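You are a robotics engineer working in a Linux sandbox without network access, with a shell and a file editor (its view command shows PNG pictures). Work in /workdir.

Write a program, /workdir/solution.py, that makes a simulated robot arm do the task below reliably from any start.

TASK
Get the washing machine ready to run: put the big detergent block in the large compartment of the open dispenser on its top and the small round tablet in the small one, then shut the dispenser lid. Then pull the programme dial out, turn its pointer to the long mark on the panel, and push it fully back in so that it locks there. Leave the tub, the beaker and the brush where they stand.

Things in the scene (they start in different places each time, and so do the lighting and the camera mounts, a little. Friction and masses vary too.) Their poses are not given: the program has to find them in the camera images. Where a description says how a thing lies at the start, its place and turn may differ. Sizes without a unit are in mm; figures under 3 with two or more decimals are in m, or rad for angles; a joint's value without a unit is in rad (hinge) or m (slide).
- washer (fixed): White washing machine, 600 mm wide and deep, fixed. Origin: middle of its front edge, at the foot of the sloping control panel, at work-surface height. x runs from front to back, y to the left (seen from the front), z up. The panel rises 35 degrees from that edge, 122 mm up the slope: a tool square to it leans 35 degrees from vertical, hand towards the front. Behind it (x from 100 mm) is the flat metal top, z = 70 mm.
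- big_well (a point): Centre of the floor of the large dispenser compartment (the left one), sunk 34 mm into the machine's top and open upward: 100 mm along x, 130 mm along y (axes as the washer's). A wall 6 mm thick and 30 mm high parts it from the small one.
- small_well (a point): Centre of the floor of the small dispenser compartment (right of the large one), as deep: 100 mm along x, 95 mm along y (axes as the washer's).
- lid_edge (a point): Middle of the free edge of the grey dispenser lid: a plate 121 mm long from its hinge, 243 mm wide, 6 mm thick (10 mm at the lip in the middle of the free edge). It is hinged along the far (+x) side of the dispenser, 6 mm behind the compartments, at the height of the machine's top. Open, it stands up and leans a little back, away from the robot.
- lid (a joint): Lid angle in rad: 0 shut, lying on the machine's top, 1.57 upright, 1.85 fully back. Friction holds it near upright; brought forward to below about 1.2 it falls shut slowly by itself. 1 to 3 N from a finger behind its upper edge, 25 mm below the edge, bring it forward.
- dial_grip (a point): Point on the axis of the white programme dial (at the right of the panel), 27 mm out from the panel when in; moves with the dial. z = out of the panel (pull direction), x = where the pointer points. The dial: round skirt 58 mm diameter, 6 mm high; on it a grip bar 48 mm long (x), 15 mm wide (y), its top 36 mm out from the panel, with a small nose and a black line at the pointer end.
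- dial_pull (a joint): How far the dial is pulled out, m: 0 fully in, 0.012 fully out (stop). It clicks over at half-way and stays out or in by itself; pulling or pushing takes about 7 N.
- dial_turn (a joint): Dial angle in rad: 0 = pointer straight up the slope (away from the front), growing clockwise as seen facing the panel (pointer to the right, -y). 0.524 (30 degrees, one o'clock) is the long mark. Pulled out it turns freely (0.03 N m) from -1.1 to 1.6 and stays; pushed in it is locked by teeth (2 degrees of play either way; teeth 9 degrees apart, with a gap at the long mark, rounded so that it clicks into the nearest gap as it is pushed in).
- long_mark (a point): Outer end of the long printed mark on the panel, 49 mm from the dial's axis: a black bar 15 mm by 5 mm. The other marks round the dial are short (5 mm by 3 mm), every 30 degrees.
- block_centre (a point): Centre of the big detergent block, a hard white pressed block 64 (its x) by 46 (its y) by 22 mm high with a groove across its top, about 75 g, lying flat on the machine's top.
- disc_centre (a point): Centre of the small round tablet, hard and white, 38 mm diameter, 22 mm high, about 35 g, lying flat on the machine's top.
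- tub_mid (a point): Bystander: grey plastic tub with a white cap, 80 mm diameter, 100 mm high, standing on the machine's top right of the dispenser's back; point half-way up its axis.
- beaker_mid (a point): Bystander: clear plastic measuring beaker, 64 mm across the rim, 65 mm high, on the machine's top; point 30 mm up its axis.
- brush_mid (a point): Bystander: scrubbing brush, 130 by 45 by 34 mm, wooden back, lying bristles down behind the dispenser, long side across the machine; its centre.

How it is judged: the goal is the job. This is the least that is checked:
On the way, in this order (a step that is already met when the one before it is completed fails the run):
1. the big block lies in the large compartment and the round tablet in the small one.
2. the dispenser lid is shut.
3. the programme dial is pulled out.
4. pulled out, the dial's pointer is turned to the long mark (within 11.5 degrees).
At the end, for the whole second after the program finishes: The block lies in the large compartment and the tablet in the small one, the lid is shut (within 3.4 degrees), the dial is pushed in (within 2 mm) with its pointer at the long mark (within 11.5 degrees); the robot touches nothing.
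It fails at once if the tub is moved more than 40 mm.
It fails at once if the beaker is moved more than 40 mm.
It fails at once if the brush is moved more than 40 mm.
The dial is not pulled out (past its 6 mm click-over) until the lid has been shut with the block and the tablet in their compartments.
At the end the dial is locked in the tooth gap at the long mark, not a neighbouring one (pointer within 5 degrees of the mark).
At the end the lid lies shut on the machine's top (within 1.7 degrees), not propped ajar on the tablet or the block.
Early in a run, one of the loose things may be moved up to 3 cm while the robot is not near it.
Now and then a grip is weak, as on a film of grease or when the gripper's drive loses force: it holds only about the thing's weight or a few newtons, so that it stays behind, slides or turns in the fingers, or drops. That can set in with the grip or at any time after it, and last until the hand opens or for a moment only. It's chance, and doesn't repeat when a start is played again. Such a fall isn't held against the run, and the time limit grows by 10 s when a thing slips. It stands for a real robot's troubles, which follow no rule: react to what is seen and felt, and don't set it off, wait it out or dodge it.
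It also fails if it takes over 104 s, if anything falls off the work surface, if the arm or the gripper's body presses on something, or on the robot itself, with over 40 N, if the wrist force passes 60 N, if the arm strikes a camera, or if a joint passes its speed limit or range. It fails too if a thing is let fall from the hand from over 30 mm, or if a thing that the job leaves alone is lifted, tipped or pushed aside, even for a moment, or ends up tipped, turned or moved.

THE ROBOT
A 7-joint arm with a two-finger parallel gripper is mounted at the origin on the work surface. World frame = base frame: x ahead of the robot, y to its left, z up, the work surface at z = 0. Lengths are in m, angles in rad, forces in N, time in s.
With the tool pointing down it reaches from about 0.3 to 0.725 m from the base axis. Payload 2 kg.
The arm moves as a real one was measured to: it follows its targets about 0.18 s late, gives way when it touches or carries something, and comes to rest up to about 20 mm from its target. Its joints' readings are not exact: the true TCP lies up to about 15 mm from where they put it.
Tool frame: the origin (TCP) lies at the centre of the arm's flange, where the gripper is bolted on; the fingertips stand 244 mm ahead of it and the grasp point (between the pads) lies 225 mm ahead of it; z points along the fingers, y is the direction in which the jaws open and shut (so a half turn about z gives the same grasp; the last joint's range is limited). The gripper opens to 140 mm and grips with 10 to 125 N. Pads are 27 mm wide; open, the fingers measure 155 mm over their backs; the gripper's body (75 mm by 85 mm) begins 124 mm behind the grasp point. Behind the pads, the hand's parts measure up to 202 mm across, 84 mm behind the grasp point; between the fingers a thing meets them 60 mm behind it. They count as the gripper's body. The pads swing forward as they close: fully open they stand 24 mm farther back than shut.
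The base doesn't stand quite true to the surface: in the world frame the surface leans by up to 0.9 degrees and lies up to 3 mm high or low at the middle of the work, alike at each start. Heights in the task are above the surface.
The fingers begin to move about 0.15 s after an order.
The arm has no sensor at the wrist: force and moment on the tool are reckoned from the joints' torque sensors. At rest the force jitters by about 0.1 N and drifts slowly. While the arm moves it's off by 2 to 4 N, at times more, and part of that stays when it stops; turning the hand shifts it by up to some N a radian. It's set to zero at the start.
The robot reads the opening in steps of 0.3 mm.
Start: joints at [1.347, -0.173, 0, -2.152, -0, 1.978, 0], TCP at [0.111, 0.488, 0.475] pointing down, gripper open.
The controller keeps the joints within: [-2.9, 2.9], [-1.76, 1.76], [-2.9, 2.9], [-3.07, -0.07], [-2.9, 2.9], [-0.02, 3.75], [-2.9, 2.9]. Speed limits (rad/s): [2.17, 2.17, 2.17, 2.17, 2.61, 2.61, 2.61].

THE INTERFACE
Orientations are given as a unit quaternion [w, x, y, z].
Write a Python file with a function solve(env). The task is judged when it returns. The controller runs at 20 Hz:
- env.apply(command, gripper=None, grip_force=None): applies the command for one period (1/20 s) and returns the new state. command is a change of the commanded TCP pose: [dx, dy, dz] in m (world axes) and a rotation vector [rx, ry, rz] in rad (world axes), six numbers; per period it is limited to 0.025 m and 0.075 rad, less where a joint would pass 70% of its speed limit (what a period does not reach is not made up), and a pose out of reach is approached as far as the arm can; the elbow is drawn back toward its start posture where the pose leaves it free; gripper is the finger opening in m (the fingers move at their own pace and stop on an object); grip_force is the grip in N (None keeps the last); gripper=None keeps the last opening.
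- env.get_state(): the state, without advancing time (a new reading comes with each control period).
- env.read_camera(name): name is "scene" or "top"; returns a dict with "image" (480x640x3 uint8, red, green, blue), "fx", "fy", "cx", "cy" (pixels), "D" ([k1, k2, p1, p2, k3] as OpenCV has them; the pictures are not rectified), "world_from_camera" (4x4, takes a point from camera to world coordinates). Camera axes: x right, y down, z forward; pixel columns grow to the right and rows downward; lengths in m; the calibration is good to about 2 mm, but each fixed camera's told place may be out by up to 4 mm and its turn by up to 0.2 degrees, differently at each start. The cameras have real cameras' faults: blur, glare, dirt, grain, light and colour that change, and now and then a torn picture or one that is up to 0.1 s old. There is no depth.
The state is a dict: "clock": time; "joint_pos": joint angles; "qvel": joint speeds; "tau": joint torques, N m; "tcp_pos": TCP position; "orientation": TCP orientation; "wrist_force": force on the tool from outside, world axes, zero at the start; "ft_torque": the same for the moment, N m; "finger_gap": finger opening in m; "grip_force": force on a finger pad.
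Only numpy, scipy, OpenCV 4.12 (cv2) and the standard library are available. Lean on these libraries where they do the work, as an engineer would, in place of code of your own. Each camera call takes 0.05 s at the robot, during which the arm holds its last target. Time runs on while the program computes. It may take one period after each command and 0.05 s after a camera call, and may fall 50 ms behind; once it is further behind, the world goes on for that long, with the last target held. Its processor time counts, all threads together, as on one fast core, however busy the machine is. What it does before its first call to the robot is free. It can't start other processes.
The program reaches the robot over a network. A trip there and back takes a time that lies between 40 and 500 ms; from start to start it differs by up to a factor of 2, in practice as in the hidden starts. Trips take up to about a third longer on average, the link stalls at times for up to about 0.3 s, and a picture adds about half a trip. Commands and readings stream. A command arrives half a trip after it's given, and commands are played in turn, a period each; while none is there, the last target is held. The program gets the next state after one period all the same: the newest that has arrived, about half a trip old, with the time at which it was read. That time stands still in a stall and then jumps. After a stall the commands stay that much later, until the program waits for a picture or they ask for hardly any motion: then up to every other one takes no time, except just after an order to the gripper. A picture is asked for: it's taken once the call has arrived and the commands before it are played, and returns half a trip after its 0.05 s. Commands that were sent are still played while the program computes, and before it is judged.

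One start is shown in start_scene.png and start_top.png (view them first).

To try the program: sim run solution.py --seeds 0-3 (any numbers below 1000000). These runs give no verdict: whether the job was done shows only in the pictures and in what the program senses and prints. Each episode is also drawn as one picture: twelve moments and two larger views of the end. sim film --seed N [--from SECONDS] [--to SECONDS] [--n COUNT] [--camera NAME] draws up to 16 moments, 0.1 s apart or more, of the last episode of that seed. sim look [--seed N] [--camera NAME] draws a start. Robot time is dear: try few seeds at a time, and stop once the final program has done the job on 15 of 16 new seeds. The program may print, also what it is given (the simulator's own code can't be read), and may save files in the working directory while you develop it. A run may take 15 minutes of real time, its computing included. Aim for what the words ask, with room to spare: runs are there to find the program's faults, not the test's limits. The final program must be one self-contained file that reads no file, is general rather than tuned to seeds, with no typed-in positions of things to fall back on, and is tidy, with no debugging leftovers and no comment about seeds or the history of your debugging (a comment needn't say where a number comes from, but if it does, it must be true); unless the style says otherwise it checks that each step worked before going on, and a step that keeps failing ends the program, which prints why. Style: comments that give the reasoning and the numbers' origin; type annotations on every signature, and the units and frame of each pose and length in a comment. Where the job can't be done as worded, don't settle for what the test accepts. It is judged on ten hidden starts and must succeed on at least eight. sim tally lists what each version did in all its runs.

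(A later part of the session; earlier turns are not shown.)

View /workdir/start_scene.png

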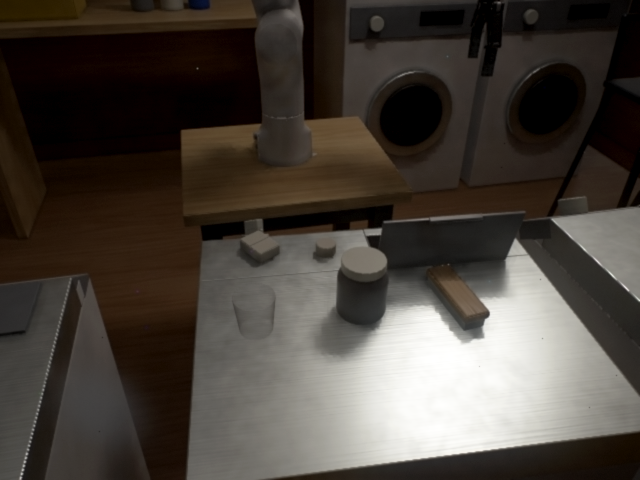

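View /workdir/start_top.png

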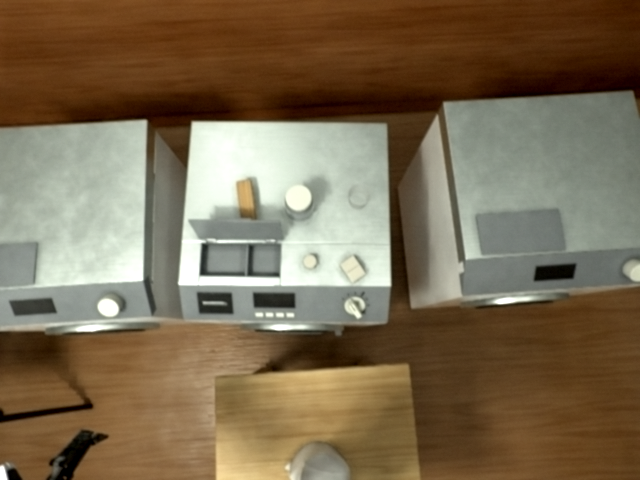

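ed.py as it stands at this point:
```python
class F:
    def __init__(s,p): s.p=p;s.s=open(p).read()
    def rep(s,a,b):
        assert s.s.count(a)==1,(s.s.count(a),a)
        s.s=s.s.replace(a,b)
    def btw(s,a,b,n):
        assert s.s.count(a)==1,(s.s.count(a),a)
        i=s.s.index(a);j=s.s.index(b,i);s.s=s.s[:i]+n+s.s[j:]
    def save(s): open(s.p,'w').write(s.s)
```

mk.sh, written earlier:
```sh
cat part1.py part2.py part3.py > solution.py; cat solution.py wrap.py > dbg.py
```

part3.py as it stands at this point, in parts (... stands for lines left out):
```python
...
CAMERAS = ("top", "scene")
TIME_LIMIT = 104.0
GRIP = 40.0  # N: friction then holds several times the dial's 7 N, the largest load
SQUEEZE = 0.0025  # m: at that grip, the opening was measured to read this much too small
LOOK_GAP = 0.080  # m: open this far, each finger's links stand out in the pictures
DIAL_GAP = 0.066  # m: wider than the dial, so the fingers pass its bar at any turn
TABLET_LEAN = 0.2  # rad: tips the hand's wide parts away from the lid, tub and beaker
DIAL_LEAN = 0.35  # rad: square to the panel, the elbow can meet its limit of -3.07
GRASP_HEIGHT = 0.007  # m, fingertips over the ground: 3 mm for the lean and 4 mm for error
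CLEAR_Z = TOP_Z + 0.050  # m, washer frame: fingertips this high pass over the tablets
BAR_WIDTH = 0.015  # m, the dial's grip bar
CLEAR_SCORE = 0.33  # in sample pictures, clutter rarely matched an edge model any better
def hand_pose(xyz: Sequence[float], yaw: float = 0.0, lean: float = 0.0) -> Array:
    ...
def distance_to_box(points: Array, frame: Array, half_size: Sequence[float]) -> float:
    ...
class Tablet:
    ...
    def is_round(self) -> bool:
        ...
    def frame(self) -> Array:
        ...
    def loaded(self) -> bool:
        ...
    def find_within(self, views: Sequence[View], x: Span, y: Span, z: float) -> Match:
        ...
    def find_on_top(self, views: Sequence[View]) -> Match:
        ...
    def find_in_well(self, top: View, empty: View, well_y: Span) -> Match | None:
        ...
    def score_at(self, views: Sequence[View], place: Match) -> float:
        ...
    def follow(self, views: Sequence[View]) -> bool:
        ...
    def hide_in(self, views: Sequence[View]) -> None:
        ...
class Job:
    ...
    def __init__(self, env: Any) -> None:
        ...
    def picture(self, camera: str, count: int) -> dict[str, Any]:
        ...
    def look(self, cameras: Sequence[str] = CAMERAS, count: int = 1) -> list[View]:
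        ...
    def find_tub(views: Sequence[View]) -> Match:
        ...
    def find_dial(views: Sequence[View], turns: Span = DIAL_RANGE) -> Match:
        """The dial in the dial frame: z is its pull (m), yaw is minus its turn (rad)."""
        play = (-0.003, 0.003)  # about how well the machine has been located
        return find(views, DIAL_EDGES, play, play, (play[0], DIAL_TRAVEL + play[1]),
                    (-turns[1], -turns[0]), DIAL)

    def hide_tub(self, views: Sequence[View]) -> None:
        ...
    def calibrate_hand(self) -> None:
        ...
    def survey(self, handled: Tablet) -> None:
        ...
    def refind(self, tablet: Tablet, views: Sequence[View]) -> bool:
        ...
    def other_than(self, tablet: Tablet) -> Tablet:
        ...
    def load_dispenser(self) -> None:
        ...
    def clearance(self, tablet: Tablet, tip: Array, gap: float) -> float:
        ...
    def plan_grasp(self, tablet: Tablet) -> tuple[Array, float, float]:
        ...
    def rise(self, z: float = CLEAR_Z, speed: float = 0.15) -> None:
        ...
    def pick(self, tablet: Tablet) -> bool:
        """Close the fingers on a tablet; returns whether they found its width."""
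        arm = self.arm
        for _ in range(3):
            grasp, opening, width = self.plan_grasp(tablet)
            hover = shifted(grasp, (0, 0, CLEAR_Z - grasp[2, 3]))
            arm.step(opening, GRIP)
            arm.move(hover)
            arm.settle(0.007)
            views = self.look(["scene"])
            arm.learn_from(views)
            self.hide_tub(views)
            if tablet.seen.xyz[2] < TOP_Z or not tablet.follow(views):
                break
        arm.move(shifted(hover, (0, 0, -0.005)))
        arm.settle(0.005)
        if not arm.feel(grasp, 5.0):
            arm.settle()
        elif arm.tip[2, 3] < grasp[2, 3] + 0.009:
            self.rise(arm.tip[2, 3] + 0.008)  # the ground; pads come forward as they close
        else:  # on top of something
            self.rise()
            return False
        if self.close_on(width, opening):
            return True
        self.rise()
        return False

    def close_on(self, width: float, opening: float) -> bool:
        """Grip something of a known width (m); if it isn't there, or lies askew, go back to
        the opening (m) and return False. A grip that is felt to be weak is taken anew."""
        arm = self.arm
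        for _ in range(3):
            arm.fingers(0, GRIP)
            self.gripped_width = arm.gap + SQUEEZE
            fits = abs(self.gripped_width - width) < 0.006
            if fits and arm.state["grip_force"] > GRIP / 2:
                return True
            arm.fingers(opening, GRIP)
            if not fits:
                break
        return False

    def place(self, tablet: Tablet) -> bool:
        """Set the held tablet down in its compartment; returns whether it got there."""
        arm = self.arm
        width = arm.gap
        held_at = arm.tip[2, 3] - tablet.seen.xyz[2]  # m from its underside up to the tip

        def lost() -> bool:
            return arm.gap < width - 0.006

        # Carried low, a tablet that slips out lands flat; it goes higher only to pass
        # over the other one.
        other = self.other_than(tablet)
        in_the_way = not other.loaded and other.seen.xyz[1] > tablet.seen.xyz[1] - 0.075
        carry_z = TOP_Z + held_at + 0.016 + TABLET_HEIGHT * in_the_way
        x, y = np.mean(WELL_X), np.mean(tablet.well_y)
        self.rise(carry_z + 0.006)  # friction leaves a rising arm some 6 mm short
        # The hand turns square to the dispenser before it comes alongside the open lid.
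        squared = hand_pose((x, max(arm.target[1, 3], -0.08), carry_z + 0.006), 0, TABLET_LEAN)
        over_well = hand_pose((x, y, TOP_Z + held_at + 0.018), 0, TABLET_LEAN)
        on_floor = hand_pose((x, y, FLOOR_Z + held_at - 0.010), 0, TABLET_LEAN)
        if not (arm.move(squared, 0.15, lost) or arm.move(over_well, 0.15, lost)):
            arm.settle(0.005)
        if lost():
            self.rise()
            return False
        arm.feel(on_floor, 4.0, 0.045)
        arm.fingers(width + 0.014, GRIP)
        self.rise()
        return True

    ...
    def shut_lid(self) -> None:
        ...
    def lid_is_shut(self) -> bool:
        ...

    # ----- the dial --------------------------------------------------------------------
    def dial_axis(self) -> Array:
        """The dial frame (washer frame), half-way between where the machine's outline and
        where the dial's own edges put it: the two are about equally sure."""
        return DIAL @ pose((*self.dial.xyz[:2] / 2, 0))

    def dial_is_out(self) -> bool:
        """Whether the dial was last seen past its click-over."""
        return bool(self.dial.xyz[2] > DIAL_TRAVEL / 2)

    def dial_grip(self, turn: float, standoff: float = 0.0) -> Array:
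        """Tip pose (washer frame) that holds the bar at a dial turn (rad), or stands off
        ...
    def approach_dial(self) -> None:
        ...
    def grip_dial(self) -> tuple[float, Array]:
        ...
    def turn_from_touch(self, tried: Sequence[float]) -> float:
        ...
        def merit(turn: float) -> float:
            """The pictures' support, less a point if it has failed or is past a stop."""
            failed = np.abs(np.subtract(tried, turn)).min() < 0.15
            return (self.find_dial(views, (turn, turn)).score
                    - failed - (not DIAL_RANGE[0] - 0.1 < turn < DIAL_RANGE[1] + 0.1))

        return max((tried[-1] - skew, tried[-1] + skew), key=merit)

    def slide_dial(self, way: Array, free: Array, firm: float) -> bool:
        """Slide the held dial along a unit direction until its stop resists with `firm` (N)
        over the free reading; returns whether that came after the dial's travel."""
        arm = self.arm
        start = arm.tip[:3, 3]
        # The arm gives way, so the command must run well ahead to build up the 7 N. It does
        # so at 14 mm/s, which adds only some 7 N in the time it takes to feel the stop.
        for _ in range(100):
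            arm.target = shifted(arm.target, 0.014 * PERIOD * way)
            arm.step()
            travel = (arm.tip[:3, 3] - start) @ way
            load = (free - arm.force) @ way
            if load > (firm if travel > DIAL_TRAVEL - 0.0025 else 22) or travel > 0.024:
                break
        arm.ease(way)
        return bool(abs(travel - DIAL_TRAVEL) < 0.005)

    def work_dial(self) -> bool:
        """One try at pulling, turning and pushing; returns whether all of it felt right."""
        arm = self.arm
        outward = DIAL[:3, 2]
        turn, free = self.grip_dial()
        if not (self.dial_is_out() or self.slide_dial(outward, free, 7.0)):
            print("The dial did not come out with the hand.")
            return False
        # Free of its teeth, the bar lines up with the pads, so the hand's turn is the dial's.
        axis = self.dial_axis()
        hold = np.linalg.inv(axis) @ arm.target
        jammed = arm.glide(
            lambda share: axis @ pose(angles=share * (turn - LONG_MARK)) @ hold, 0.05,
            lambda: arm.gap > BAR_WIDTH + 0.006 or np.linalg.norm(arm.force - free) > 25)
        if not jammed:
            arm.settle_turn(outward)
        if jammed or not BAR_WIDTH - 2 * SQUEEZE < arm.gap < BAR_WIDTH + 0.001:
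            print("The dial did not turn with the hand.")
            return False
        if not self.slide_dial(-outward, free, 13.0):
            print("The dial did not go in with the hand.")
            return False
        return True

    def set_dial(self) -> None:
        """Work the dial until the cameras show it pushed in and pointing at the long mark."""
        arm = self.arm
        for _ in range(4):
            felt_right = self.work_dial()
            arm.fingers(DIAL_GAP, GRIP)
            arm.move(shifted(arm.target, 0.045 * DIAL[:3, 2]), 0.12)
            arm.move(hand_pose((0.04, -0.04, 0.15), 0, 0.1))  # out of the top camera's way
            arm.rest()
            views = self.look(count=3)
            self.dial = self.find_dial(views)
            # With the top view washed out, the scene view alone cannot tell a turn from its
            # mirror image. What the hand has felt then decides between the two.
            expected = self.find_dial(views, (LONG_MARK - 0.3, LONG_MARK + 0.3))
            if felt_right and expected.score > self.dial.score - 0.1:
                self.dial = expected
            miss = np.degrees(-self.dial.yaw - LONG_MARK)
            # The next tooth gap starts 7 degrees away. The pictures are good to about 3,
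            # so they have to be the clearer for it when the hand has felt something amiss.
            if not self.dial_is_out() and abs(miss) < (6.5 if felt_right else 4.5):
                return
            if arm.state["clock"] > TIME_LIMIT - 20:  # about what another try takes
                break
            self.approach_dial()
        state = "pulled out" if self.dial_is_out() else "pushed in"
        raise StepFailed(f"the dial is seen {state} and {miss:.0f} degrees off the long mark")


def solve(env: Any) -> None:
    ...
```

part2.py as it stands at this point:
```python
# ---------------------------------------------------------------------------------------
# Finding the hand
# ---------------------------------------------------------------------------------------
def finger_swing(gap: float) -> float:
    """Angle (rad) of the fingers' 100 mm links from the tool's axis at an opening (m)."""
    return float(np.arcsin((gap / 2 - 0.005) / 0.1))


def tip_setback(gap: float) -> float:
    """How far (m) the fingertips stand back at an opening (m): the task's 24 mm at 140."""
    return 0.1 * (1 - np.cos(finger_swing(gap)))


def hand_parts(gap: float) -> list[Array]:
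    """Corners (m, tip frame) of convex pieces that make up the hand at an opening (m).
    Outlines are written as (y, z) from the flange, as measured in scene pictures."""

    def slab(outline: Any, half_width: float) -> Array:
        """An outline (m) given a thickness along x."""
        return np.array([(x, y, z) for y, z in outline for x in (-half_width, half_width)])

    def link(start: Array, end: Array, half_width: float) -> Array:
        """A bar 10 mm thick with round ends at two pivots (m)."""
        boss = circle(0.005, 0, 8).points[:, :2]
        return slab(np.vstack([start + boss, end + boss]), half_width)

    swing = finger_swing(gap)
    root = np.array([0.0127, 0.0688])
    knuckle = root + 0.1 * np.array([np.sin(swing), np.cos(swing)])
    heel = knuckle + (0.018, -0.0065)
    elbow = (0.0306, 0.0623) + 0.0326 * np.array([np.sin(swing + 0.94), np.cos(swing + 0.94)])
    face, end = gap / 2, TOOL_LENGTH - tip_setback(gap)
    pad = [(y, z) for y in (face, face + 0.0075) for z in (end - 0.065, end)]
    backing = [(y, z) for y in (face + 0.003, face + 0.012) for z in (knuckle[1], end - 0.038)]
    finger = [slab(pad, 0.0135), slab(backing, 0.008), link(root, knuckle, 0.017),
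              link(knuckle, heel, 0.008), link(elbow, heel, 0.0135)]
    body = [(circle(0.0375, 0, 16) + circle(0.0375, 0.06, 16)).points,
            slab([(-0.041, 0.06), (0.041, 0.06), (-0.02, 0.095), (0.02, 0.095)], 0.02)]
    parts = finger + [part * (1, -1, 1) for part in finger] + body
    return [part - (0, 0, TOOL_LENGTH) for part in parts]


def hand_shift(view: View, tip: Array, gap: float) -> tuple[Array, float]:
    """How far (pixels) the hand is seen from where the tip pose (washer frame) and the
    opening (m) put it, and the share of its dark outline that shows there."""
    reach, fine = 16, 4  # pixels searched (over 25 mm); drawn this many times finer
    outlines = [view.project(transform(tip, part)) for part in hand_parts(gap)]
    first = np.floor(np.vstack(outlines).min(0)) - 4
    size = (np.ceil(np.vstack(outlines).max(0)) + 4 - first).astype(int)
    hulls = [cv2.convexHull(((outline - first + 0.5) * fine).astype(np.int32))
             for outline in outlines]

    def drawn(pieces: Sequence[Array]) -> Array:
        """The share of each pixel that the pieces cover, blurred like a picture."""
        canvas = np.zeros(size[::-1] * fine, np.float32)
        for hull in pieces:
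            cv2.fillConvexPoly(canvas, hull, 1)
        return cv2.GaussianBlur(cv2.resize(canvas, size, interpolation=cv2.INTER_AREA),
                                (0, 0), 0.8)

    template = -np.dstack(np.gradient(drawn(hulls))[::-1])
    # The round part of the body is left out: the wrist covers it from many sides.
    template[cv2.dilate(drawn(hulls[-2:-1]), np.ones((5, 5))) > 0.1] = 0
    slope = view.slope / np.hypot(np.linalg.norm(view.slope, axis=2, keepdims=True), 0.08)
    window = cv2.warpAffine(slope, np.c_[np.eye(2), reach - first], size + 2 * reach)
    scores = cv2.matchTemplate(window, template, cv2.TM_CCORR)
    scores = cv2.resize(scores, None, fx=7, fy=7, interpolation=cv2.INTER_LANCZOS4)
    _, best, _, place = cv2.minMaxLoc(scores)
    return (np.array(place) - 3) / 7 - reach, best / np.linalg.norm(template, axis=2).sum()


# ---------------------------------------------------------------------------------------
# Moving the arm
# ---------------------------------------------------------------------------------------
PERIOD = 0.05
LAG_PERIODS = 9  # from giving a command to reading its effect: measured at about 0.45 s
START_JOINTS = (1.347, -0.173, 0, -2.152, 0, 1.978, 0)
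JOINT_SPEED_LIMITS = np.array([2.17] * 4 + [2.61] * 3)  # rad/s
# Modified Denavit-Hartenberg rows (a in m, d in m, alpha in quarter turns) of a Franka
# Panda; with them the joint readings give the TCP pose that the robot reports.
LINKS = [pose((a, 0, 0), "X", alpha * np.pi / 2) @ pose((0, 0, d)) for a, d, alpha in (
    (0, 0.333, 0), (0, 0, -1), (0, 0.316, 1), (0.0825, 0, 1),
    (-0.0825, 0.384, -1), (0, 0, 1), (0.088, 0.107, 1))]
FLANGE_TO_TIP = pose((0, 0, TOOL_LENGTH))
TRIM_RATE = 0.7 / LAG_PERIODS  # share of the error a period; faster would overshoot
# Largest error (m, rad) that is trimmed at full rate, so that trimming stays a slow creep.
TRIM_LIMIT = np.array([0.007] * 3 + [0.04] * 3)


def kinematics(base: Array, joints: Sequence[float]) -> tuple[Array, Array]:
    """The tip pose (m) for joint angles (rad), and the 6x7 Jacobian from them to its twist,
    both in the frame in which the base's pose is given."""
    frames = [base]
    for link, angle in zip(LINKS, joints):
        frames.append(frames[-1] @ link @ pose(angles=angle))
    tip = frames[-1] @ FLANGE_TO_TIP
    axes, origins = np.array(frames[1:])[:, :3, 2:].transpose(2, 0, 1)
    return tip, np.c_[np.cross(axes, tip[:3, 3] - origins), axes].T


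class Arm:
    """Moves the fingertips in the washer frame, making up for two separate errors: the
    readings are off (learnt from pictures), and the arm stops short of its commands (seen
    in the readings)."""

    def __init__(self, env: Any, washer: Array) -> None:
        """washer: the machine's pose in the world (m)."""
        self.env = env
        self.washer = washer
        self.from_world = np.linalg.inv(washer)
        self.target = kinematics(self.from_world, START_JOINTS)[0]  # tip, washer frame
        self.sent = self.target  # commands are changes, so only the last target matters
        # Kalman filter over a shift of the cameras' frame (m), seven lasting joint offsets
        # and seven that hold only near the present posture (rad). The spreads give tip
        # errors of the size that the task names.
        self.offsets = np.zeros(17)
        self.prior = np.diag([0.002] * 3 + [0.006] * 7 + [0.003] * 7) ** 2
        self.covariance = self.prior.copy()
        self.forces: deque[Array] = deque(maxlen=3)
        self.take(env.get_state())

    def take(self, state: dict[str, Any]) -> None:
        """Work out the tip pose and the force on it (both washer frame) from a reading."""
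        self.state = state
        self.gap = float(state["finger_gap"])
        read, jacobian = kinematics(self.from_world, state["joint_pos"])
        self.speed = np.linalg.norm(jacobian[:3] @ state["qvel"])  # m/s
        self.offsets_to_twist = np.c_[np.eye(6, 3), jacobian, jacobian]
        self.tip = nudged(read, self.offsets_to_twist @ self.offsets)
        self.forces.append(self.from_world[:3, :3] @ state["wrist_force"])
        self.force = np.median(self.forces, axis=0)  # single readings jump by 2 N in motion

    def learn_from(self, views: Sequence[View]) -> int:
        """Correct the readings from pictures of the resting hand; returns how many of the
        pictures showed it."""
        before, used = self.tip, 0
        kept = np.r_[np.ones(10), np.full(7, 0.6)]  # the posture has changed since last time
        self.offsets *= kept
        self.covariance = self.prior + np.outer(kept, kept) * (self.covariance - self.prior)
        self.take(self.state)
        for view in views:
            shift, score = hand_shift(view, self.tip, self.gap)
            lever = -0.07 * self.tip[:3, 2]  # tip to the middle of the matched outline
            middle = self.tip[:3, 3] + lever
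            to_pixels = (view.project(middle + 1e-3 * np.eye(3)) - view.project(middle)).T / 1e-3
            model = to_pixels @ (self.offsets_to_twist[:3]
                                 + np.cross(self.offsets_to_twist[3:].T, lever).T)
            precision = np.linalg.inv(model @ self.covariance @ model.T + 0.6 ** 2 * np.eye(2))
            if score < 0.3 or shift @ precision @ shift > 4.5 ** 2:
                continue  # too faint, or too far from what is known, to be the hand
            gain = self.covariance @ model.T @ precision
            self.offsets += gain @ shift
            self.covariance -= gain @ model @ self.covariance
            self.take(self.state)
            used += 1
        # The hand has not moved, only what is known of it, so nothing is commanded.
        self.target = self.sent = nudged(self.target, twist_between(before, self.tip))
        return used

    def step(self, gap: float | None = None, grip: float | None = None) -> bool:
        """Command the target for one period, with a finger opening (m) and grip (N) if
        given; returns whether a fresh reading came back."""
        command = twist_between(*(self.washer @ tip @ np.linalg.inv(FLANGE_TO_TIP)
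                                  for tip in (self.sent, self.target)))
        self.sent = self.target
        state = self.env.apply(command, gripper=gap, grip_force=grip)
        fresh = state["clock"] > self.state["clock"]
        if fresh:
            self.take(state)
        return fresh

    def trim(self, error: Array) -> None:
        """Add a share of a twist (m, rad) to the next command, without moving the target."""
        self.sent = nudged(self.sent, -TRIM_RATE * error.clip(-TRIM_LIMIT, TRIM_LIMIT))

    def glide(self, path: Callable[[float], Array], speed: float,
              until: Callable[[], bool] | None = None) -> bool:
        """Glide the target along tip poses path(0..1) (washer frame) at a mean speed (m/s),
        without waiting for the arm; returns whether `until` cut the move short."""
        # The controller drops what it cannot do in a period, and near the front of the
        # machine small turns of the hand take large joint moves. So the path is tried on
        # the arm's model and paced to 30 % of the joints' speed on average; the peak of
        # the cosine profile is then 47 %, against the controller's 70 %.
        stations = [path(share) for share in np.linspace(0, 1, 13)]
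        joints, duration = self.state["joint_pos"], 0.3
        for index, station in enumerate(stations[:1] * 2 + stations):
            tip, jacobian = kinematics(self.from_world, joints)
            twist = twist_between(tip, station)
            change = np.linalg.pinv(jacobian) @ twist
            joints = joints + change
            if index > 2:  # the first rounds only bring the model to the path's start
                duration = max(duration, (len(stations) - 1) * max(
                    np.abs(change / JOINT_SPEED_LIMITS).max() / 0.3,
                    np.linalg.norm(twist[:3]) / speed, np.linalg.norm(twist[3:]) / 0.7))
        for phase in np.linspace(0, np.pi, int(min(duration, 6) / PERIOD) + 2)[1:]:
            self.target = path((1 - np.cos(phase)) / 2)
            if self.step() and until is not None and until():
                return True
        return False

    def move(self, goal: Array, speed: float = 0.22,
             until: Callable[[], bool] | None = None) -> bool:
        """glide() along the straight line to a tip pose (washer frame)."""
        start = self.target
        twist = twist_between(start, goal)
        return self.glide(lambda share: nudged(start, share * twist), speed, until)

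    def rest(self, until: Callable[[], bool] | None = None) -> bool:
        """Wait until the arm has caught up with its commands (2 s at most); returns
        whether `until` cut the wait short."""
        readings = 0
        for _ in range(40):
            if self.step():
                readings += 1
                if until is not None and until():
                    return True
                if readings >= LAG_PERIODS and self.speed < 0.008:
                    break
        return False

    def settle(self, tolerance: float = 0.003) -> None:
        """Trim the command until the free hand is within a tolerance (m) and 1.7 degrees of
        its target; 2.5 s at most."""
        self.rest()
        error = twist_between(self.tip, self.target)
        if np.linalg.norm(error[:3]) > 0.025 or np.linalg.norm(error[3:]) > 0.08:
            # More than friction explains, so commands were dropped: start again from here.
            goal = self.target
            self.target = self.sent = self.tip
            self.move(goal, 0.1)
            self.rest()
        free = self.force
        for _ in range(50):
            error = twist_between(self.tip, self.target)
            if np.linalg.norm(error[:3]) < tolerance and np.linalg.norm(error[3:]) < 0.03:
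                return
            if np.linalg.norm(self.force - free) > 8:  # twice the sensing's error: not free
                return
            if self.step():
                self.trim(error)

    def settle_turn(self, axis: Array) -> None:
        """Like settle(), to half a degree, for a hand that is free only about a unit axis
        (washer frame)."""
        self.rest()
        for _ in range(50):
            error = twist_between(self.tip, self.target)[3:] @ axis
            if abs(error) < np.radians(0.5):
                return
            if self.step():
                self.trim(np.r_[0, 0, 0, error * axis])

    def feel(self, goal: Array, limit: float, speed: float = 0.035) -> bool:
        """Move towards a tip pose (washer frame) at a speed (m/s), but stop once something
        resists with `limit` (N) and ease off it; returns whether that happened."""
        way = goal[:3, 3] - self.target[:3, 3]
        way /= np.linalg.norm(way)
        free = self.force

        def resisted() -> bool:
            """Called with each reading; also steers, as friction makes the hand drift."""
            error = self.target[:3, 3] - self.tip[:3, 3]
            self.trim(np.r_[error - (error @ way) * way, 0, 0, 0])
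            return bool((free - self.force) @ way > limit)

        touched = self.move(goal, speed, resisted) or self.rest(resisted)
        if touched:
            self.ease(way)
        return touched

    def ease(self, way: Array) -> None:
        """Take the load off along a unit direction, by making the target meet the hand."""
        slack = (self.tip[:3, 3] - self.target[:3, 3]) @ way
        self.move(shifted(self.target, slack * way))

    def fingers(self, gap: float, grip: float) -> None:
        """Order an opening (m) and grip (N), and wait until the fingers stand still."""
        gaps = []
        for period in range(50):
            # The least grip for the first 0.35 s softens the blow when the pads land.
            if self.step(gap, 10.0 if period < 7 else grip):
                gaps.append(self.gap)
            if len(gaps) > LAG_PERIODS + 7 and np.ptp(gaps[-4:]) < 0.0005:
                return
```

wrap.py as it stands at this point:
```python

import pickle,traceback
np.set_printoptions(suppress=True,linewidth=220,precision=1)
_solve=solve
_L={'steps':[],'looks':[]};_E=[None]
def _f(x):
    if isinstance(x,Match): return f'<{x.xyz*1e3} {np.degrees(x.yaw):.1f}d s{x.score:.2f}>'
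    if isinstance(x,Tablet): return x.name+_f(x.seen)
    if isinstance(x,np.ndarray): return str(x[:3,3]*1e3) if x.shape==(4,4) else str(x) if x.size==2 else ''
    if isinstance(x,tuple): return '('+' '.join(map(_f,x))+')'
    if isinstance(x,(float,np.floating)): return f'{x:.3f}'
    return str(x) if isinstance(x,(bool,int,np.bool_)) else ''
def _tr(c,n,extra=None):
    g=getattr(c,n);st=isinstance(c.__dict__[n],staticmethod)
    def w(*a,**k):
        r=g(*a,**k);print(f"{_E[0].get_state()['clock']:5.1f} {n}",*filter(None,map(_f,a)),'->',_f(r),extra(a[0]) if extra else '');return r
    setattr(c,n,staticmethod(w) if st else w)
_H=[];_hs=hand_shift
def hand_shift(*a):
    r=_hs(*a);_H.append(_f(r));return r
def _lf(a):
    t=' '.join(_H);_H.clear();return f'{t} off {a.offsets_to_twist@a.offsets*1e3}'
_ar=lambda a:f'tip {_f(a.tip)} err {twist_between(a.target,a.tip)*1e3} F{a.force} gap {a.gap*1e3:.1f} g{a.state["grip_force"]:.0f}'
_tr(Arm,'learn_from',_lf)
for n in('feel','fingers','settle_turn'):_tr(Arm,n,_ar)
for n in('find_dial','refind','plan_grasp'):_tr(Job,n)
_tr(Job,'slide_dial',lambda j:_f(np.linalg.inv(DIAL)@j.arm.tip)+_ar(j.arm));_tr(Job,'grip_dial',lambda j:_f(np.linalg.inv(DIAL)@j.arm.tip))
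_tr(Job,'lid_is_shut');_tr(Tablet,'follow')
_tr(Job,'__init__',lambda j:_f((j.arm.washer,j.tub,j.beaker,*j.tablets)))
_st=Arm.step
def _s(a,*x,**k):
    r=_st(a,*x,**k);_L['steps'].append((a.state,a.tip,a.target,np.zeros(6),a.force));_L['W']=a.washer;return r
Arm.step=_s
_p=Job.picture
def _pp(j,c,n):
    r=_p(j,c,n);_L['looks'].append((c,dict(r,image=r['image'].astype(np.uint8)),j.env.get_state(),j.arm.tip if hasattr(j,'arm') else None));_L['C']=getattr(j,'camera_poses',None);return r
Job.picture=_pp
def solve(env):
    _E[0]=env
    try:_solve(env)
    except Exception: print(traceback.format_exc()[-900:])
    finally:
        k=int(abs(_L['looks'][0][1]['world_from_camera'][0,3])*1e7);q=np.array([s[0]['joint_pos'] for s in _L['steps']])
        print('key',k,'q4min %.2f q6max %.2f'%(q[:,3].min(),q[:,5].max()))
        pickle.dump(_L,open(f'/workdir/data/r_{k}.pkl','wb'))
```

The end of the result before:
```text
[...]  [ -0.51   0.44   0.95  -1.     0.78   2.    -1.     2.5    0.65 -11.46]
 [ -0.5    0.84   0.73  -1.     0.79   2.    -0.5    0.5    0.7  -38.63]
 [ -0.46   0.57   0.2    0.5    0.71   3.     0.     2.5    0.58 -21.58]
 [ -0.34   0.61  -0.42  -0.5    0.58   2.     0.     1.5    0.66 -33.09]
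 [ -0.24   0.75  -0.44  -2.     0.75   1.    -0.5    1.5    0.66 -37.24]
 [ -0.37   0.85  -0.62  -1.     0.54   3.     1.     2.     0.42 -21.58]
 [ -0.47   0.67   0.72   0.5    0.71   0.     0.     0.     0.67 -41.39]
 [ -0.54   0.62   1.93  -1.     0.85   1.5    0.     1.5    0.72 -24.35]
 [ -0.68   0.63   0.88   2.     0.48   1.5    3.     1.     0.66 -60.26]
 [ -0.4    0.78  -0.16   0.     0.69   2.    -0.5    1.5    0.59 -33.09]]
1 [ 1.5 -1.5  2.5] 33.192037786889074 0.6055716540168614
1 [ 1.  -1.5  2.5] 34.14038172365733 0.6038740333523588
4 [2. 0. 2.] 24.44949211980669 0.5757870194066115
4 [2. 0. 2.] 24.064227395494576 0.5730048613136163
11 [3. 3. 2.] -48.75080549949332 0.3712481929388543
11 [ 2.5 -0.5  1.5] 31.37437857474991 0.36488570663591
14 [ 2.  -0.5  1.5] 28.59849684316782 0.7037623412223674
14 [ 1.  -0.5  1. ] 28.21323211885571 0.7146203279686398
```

```bash
cd /workdir; python3 - <<'E'
from ed import F
f=F('part3.py')
f.rep("play = (-0.003, 0.003)","play = (-0.0015, 0.0015)")
f.rep("(play[0], DIAL_TRAVEL + play[1])","(-0.002, DIAL_TRAVEL + 0.002)")
f.btw('        """The dial frame (washer frame), half-way',"    def dial_is_out",'''        """The dial frame (m, washer frame), centred where the dial was last seen."""
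        return DIAL @ pose((*self.dial.xyz[:2], 0))

    def turn_past_mark(self) -> float:
        """How far (rad, clockwise) a bar lying flat between the pads is past the long mark."""
        jaws = DIAL[:3, :3].T @ self.arm.tip[:3, 1]
        return float(np.arctan2(-jaws[0], -jaws[1]) - LONG_MARK)

    def keep_on_mark(self) -> None:
        """Run one period, trimming the hand's turn about the dial's axis towards the mark."""
        if self.arm.step():
            self.arm.trim(np.r_[0, 0, 0, self.turn_past_mark() * DIAL[:3, 2]])

    def holds_bar_on_mark(self) -> bool:
        """Whether the pads lie flat on the bar, within half of the 7 degrees at which the
        next tooth gap begins."""
        flat = BAR_WIDTH - 2 * SQUEEZE < self.arm.gap < BAR_WIDTH + 0.0005
        return flat and abs(self.turn_past_mark()) < np.radians(3.5)

''')
f.btw("    def slide_dial","        start = arm.tip",'''    def slide_dial(self, push: bool, free: Array) -> bool:
        """Push or pull the held dial until its stop is felt against the free force reading
        (N, washer frame); returns whether that came after the dial's travel."""
        arm = self.arm
        # A push ends well above the click's 7 N, so it works even if the grip has slid
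        # and the fingertips press on the skirt.
        way, firm = (-DIAL[:3, 2], 13.0) if push else (DIAL[:3, 2], 7.0)
''')
f.rep('''0.014 * PERIOD * way)
            arm.step()
''','''0.014 * PERIOD * way)
            if push:
                self.keep_on_mark()  # the load on the leaning hand would turn it 2 degrees
            else:
                arm.step()
''')
f.rep("        outward = DIAL[:3, 2]\n","")
f.rep("self.slide_dial(outward, free, 7.0)","self.slide_dial(False, free)")
f.btw("        if not jammed:\n",'            print("The dial did not turn','''        if not jammed:
            arm.rest()
            for _ in range(50):
                if abs(self.turn_past_mark()) < np.radians(0.8):
                    break
                self.keep_on_mark()
        if jammed or not self.holds_bar_on_mark():
''')
f.rep('''if not self.slide_dial(-outward, free, 13.0):
            print("The dial did not go in with the hand.")''','''if not (self.slide_dial(True, free) and self.holds_bar_on_mark()):
            print("The dial was not felt to go in at the long mark.")''')
f.btw("            # The next tooth gap starts","                return\n            if arm.state",'''            # The hand tells the tooth gap. The pictures, where the bar's end moves one pixel
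            # in 7 degrees, catch gross faults, and must be spot on to overrule the hand.
            if not self.dial_is_out() and abs(miss) < (11.5 if felt_right else 2.5):
''')
f.rep('''        arm.feel(on_floor, 4.0, 0.045)
        arm.fingers(width + 0.014, GRIP)
        self.rise()
        return True
''','''        for _ in range(3):
            arm.feel(on_floor, 4.0, 0.045)
            # A tablet that has slid in the grip lands up to 15 mm early; the rim stops it
            # 34 mm early.
            if arm.tip[2, 3] < FLOOR_Z + held_at + 0.022:
                arm.fingers(width + 0.014, GRIP)
                self.rise()
                return True
            arm.move(over_well, 0.1)
            arm.rest()
            arm.learn_from(self.look(["scene"]))
            arm.move(over_well)
            arm.settle()
        raise StepFailed(f"the {tablet.name} does not go down into its compartment")
''')
f.save()
f=F('part2.py');f.btw("    def settle_turn","    def feel","");f.save()
f=F('wrap.py');f.rep(",'settle_turn'","");f.rep("_tr(Job,'lid_is_shut')","_tr(Job,'lid_is_shut');_tr(Job,'holds_bar_on_mark',lambda j:_f(np.degrees(j.turn_past_mark())))");f.save()
E
sh mk.sh; cat > go.sh <<'E'
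sim run dbg.py --seeds $1 > log_$1.txt; grep -vE 'follow.*False|plan_grasp|fingers 0\.0|feel.*False|grip_dial|\(0.224|drawn' log_$1.txt | sed -E 's/ err \[[^]]*\]//; s/  +/ /g'
E
sh go.sh 20-25
```

```text
seed 20: ran (73.27 s, 1.09 s of it while the program computed)
 peaks (forces smoothed over 0.04 s; joint_speed as a share of its limit): {'wrist_N': 25.41, 'joint_speed': 0.42}
 printed:
 2.0 find_dial -> <[ 1.5 -0.5 3. ] 40.0d s0.52> 
 2.1 __init__ -> ([401.4 -5.9 1.5] <[339.5 -49.5 70. ] 0.0d s0.78> <[ 362.5 -226.5 70. ] 0.0d s0.45> block<[ 174. -253. 70.] 9.4d s0.67> round tablet<[ 174. -101.5 70. ] 0.0d s0.59>)
 7.1 learn_from -> 2 ([3.7 1.4] 0.509) ([-1. 1.] 0.741) off [-1.4 7.2 -4.2 0.7 6.1 10.2]
 10.5 learn_from -> 1 ([-0.6 0.3] 0.632) off [ 0.9 7. -4.5 3.6 3.8 7.5]
 15.7 fingers 0 40.000 -> tip [ 177.4 -253.9 73.3] F[ 1.8 -0.3 2. ] gap 43.8 g41
 22.9 feel [172. 176. 29.3] 4.000 0.045 -> True tip [180.3 181.4 42.5] F[ 1.5 -1.6 10. ] gap 43.8 g42
 26.9 refind block<[175.3 179.9 36. ] 0.1d s0.93> -> True 
 30.6 learn_from -> 1 ([ 0.7 -0.1] 0.672) off [-0.3 7.4 -3.8 1.9 3.9 9. ]
 34.4 fingers 0 40.000 -> tip [ 177.2 -100.8 78.4] F[ 3.1 -1.7 -0.3] gap 35.2 g39
 43.0 refind round tablet<[165.3 54.2 36. ] 0.0d s0.97> -> True 
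 52.6 lid_is_shut -> True 
 52.9 learn_from -> 1 ([-1.9 -1.1] 0.659) off [ 1.6 2.4 -0.4 -0.3 -0. 4.5]
 57.5 fingers 0 40.000 -> tip [ 38.5 -201.9 47.5] F[-4.8 5.1 7.8] gap 13.1 g42
 60.3 slide_dial False -> True [-2.8 -2.1 29.3]tip [ 31.7 -202.1 58. ] F[ 7.3 -0.2 -11.9] gap 12.8 g42
 64.1 holds_bar_on_mark -> True -0.773
 66.8 slide_dial True -> True [-5.1 1.9 17.2]tip [ 36.7 -198.1 46.7] F[-8.6 -3.5 15.3] gap 12.8 g45
 66.8 holds_bar_on_mark -> True 0.430
 71.8 find_dial -> <[ 1.5 -1. 3. ] -28.6d s0.62> 
 Done: dispenser loaded, lid shut, dial locked at the long mark.
 key 3928436 q4min -2.89 q6max 3.06
seed 21: ran (71.18 s, 1.03 s of it while the program computed)
 peaks (forces smoothed over 0.04 s; joint_speed as a share of its limit): {'wrist_N': 21.51, 'joint_speed': 0.41}
 printed:
 1.7 find_dial -> <[ 0.5 -0.5 1. ] 17.0d s0.69> 
 1.9 __init__ -> ([430.2 17.3 3.4] <[310. -39.5 70. ] 0.0d s0.61> <[ 328. -144.9 70. ] 0.0d s0.58> block<[ 190. -114. 70.] -24.3d s0.76> round tablet<[ 194. -258.5 70. ] 0.0d s0.81>)
 6.4 learn_from -> 2 ([4. 2.4] 0.521) ([-1.9 -0.3] 0.790) off [-0. 8. -5. 0.8 4.6 11.9]
 8.5 learn_from -> 1 ([-0.7 -1.3] 0.434) off [ 1.5 6.9 -2.3 2.2 -1.6 7.6]
 14.2 fingers 0 40.000 -> tip [ 191.3 -114.9 77.5] F[ 2.2 -1.6 1.5] gap 43.5 g45
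 24.4 refind block<[171.5 180.4 36. ] -0.9d s0.91> -> True 
 28.3 learn_from -> 1 ([0.4 1.1] 0.434) off [ 2.1 6.9 -4.4 2.5 1.4 7.6]
 32.8 fingers 0 40.000 -> tip [ 198.2 -258.1 75. ] F[ 1.6 -0.8 1.2] gap 35.2 g39
 38.8 feel [172. 57.5 31. ] 4.000 0.045 -> True tip [178.5 58.9 41.1] F[ 0.4 -0.9 6. ] gap 35.2 g40
 42.2 refind round tablet<[174. 60.8 36. ] 0.0d s0.96> -> True 
 52.1 lid_is_shut -> True 
 52.3 learn_from -> 1 ([-0.3 1. ] 0.645) off [ 0.6 4.1 -4.2 0.7 3.6 6.6]
 57.2 fingers 0 40.000 -> tip [ 39.5 -200.7 46.1] F[-2.3 2.2 4. ] gap 13.1 g40
 60.0 slide_dial False -> True [-3. -1. 27.5]tip [ 32.5 -201. 56.4] F[ 5.1 1. -7.3] gap 13.1 g42
 62.5 holds_bar_on_mark -> True -0.725
 65.0 slide_dial True -> True [-4.9 -2.9 15.2]tip [ 38. -202.9 45.2] F[-10.5 -2. 14.4] gap 13.1 g45
 65.0 holds_bar_on_mark -> True 0.430
 69.7 find_dial -> <[ 0.5 -1. 1. ] -37.3d s0.64> 
 Done: dispenser loaded, lid shut, dial locked at the long mark.
 key 4200470 q4min -2.81 q6max 2.89
seed 22: ran (77.68 s, 1.26 s of it while the program computed)
 peaks (forces smoothed over 0.04 s; joint_speed as a share of its limit): {'wrist_N': 20.35, 'joint_speed': 0.41}
 printed:
 1.7 find_dial -> <[-0.5 -0.5 1. ] 5.9d s0.70> 
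 1.9 __init__ -> ([415.4 -10.2 2.4] <[351. -70.5 70. ] 0.0d s0.61> <[ 377. -227.5 70. ] 0.0d s0.45> block<[ 167. -201. 70.] -28.6d s0.69> round tablet<[ 229. -146. 70.] 0.0d s0.68>)
 6.9 learn_from -> 2 ([3. 1.9] 0.571) ([-2.1 1.7] 0.774) off [-3.4 7.5 -6.2 0.5 10.6 9.7]
 10.2 learn_from -> 1 ([-0.9 -1.1] 0.444) off [-0.9 7.6 -4.2 4.5 4. 6.6]
 13.9 fingers 0 40.000 -> tip [ 170.7 -201.2 76.3] F[-1.1 2.3 1.8] gap 43.8 g41
 20.6 feel [172. 176. 32.3] 4.000 0.045 -> True tip [179.8 177.2 43.6] F[-1.6 1. 7.6] gap 43.8 g42
 24.3 refind block<[172.5 178.4 36. ] -2.0d s0.89> -> True 
 27.7 learn_from -> 1 ([0.6 0.6] 0.552) off [-1.6 8.5 -5.3 5.1 6.1 7.3]
 31.5 fingers 0 40.000 -> tip [ 231.8 -146.6 78.6] F[0.1 1.7 0.5] gap 34.9 g39
 The round tablet did not get to its compartment; looking for it.
 34.4 refind round tablet<[ 239.5 -134. 70. ] 0.0d s0.61> -> True 
 37.1 learn_from -> 1 ([-1. -0.3] 0.514) off [-1.7 7. -4.5 4.7 4.8 5.3]
 41.3 fingers 0 40.000 -> tip [ 242.9 -135.2 76.7] F[-0.6 1.7 1.2] gap 35.2 g39
 46.2 feel [172. 57.5 32.7] 4.000 0.045 -> True tip [169.1 57.1 43.4] F[-1.5 2.4 3.8] gap 35.2 g40
 49.7 refind round tablet<[162.6 59.3 36. ] 0.0d s0.97> -> True 
 59.5 lid_is_shut -> True 
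 59.8 learn_from -> 1 ([-1. 1.1] 0.615) off [-1.5 4.2 -4.7 3.3 4.7 4. ]
 64.0 fingers 0 40.000 -> tip [ 37.1 -201.7 48.9] F[-4.3 4.4 3.9] gap 12.8 g40
 66.8 slide_dial False -> True [-3.5 -2. 31. ]tip [ 30.1 -202. 58.9] F[ 3.5 2.1 -7. ] gap 12.8 g42
 69.0 holds_bar_on_mark -> True -0.785
 71.8 slide_dial True -> True [-4.8 -1.2 18.7]tip [ 36.1 -201.2 48.1] F[-11.9 2.1 14.4] gap 12.8 g45
 71.8 holds_bar_on_mark -> True 0.810
 76.2 find_dial -> <[-1. -1.5 0.5] -37.3d s0.69> 
 Done: dispenser loaded, lid shut, dial locked at the long mark.
 key 3897774 q4min -2.68 q6max 2.80
seed 23: ran (69.37 s, 1.18 s of it while the program computed)
 peaks (forces smoothed over 0.04 s; joint_speed as a share of its limit): {'wrist_N': 22.31, 'joint_speed': 0.42}
 printed:
 1.6 find_dial -> <[ 1. -0.5 1.5] 14.2d s0.69> 
 1.9 __init__ -> ([423.2 21.1 1.4] <[313.5 -82.5 70. ] 0.0d s0.60> <[400.5 -87.4 70. ] 0.0d s0.16> block<[ 210. -235.5 70. ] -22.1d s0.70> round tablet<[145. -96. 70.] 0.0d s0.49>)
 6.4 learn_from -> 2 ([3.4 2.9] 0.539) ([-1.6 1. ] 0.744) off [-3.4 6.9 -7.2 -1.1 10.7 10.1]
 10.0 learn_from -> 1 ([-1.4 -1.4] 0.448) off [-0.5 6.8 -5. 4.2 3. 5.3]
 14.0 fingers 0 40.000 -> tip [ 212.6 -236.7 77.8] F[-3.1 -5.5 0.3] gap 43.8 g41
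 20.8 feel [172. 176. 33.8] 4.000 0.045 -> True tip [175.8 177.8 45.5] F[-5.5 -4. 5.8] gap 43.8 g41
 24.4 refind block<[169.7 179.9 36. ] -0.1d s0.89> -> True 
 27.4 learn_from -> 1 ([1.6 0.7] 0.616) off [-2.2 8. -5.8 2.2 6. 8.4]
 27.4 follow round tablet<[152.6 -98.4 70. ] 0.0d s0.47> -> True 
 28.5 learn_from -> 1 ([-0.6 0.6] 0.603) off [-2.6 6.7 -6.6 2.2 7.2 6.3]
 32.3 fingers 0 40.000 -> tip [155.8 -97.9 77.1] F[-3.3 -3. -0.2] gap 37.7 g3
 34.0 fingers 0 40.000 -> tip [155.9 -97.6 77.5] F[-1.7 -2.7 -0.5] gap 34.9 g40
 38.4 feel [172. 57.5 33.5] 4.000 0.045 -> True tip [174.7 57.3 46.9] F[-3.9 -3.5 6.7] gap 34.3 g45
 41.9 refind round tablet<[173. 59.8 36. ] 0.0d s0.87> -> True 
 51.6 lid_is_shut -> True 
 51.8 learn_from -> 1 ([-0.9 0.6] 0.749) off [-1.7 4.5 -5.7 2.4 6.4 4.5]
 56.3 fingers 0 40.000 -> tip [ 38.7 -199.1 48.5] F[-5.6 1.3 6. ] gap 12.8 g41
 59.0 slide_dial False -> True [-2.3 0.5 29.9]tip [ 31.7 -199.5 58.7] F[ 2.1 -1.3 -8.2] gap 12.8 g42
 61.6 holds_bar_on_mark -> True -0.738
 63.3 slide_dial True -> True [-3.9 -1.1 17.8]tip [ 37.4 -201.1 47.9] F[-9.9 -3.4 4.5] gap 12.8 g44
 63.3 holds_bar_on_mark -> True 1.280
 67.9 find_dial -> <[0.5 0.5 1. ] -30.0d s0.67> 
 Done: dispenser loaded, lid shut, dial locked at the long mark.
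 key 4004813 q4min -2.81 q6max 2.89
seed 24: ran (66.79 s, 1.11 s of it while the program computed)
 peaks (forces smoothed over 0.04 s; joint_speed as a share of its limit): {'wrist_N': 22.86, 'joint_speed': 0.41}
 printed:
 1.4 find_dial -> <[ 0.5 -1. -0.5] 18.4d s0.72> 
 1.7 __init__ -> ([402.9 -8.9 1.8] <[299. -80. 70.] 0.0d s0.82> <[ 272.5 -150.3 70. ] 0.0d s0.34> block<[ 181.5 -253.5 70. ] -21.3d s0.70> round tablet<[ 141. -100.5 70. ] 0.0d s0.59>)
 6.2 learn_from -> 2 ([4.6 3. ] 0.598) ([-2. 1.6] 0.766) off [-2.7 9.7 -7.7 0.4 11.4 13.9]
 9.7 learn_from -> 1 ([-1. -0.9] 0.578) off [ 0.9 9.9 -6.4 5.5 4.7 9.4]
 13.4 fingers 0 40.000 -> tip [ 184.5 -254.9 77.4] F[-0.8 0.9 1.7] gap 43.5 g41
 20.9 feel [172. 176. 33.4] 4.000 0.045 -> True tip [181.3 177.9 46.4] F[-2. 0.4 7.4] gap 43.5 g42
 24.6 refind block<[176.3 180.4 36. ] -0.9d s0.84> -> True 
 27.6 learn_from -> 1 ([0.4 0.3] 0.674) off [-1.5 9.1 -6.2 2.6 6.7 10. ]
 31.4 fingers 0 40.000 -> tip [ 144.5 -100.8 78.7] F[-0. 1.9 -0.5] gap 34.9 g40
 35.6 feel [172. 57.5 34.7] 4.000 0.045 -> True tip [172.8 56.3 45.9] F[-1.6 0.8 4.2] gap 34.9 g40
 38.9 refind round tablet<[166.3 57.8 36. ] 0.0d s0.95> -> True 
 47.7 lid_is_shut -> True 
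 47.9 learn_from -> 1 ([-1.1 0.6] 0.661) off [-0.1 6. -5.4 2.6 5.5 7.7]
 52.7 fingers 0 40.000 -> tip [ 39.2 -201.2 47. ] F[-3.9 3.3 3.7] gap 12.8 g41
 55.6 slide_dial False -> True [-3. -1.5 28.4]tip [ 32.1 -201.5 57.1] F[ 4.2 2.5 -10.5] gap 12.8 g43
 58.3 holds_bar_on_mark -> True -0.627
 60.9 slide_dial True -> True [-4.6 -1.2 16.1]tip [ 37.8 -201.2 46.1] F[-11.9 1. 12.8] gap 12.8 g45
 60.9 holds_bar_on_mark -> True 0.603
 65.3 find_dial -> <[-1. -1.5 -0.5] -35.5d s0.70> 
 Done: dispenser loaded, lid shut, dial locked at the long mark.
 key 3894167 q4min -2.76 q6max 2.90
seed 25: ran (73.31 s, 1.14 s of it while the program computed)
 peaks (forces smoothed over 0.04 s; joint_speed as a share of its limit): {'wrist_N': 22.53, 'joint_speed': 0.4}
 printed:
 1.6 find_dial -> <[-0.5 0. 1. ] 51.5d s0.63> 
 1.9 __init__ -> ([410.4 -5.4 0.8] <[377.5 -62.5 70. ] 0.0d s0.68> <[ 334. -211.2 70. ] 0.0d s0.30> block<[ 160. -134.5 70. ] -13.7d s0.63> round tablet<[ 222.5 -245.5 70. ] 0.0d s0.57>)
 6.4 learn_from -> 2 ([2.1 2.7] 0.588) ([-2. 1.7] 0.781) off [-4.7 5.1 -7.5 -1.7 12.9 7.2]
 9.8 learn_from -> 1 ([-1.7 0.4] 0.623) off [-3.9 4. -8. 3. 10.8 2.6]
 15.3 fingers 0 40.000 -> tip [ 163.5 -134.8 75.7] F[-0.9 1.6 1.2] gap 43.8 g41
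 20.6 feel [172. 176. 31.7] 4.000 0.045 -> True tip [174.5 176.9 43. ] F[-2.4 1.1 6. ] gap 43.8 g41
 24.1 refind block<[168.7 179.4 36. ] 0.9d s0.87> -> True 
 28.2 learn_from -> 1 ([-0.1 0.3] 0.511) off [-2.8 4.8 -8.7 5.5 9.6 2.5]
 32.8 fingers 0 40.000 -> tip [ 226. -246.6 75.6] F[-1.2 0.2 2.8] gap 35.2 g40
 37.6 feel [172. 57.5 31.6] 4.000 0.045 -> True tip [175.6 57.4 42.9] F[-2.7 0.9 7.4] gap 35.2 g40
 41.2 refind round tablet<[168.8 58.8 36. ] 0.0d s0.95> -> True 
 51.0 lid_is_shut -> True 
 51.2 learn_from -> 1 ([-2.4 -1. ] 0.694) off [-2.2 0.2 -4.3 2.6 7.4 -2.4]
 56.3 fingers 0 40.000 -> tip [ 39.6 -202.4 45.7] F[-4.8 2. 5.3] gap 13.1 g40
 59.1 slide_dial False -> True [-3.1 -1.9 26.9]tip [ 32.8 -201.9 55.8] F[ 4.4 -2.2 -7.9] gap 13.1 g42
 64.4 holds_bar_on_mark -> True -0.566
 66.9 slide_dial True -> True [-4.6 0.9 14.8]tip [ 38.5 -199.1 45.1] F[-12.6 -0.7 16.2] gap 13.1 g44
 66.9 holds_bar_on_mark -> True 0.641
 71.8 find_dial -> <[ 0. -1. 0.5] -30.0d s0.68> 
 Done: dispenser loaded, lid shut, dial locked at the long mark.
 key 3898727 q4min -2.92 q6max 3.05
6 run
```

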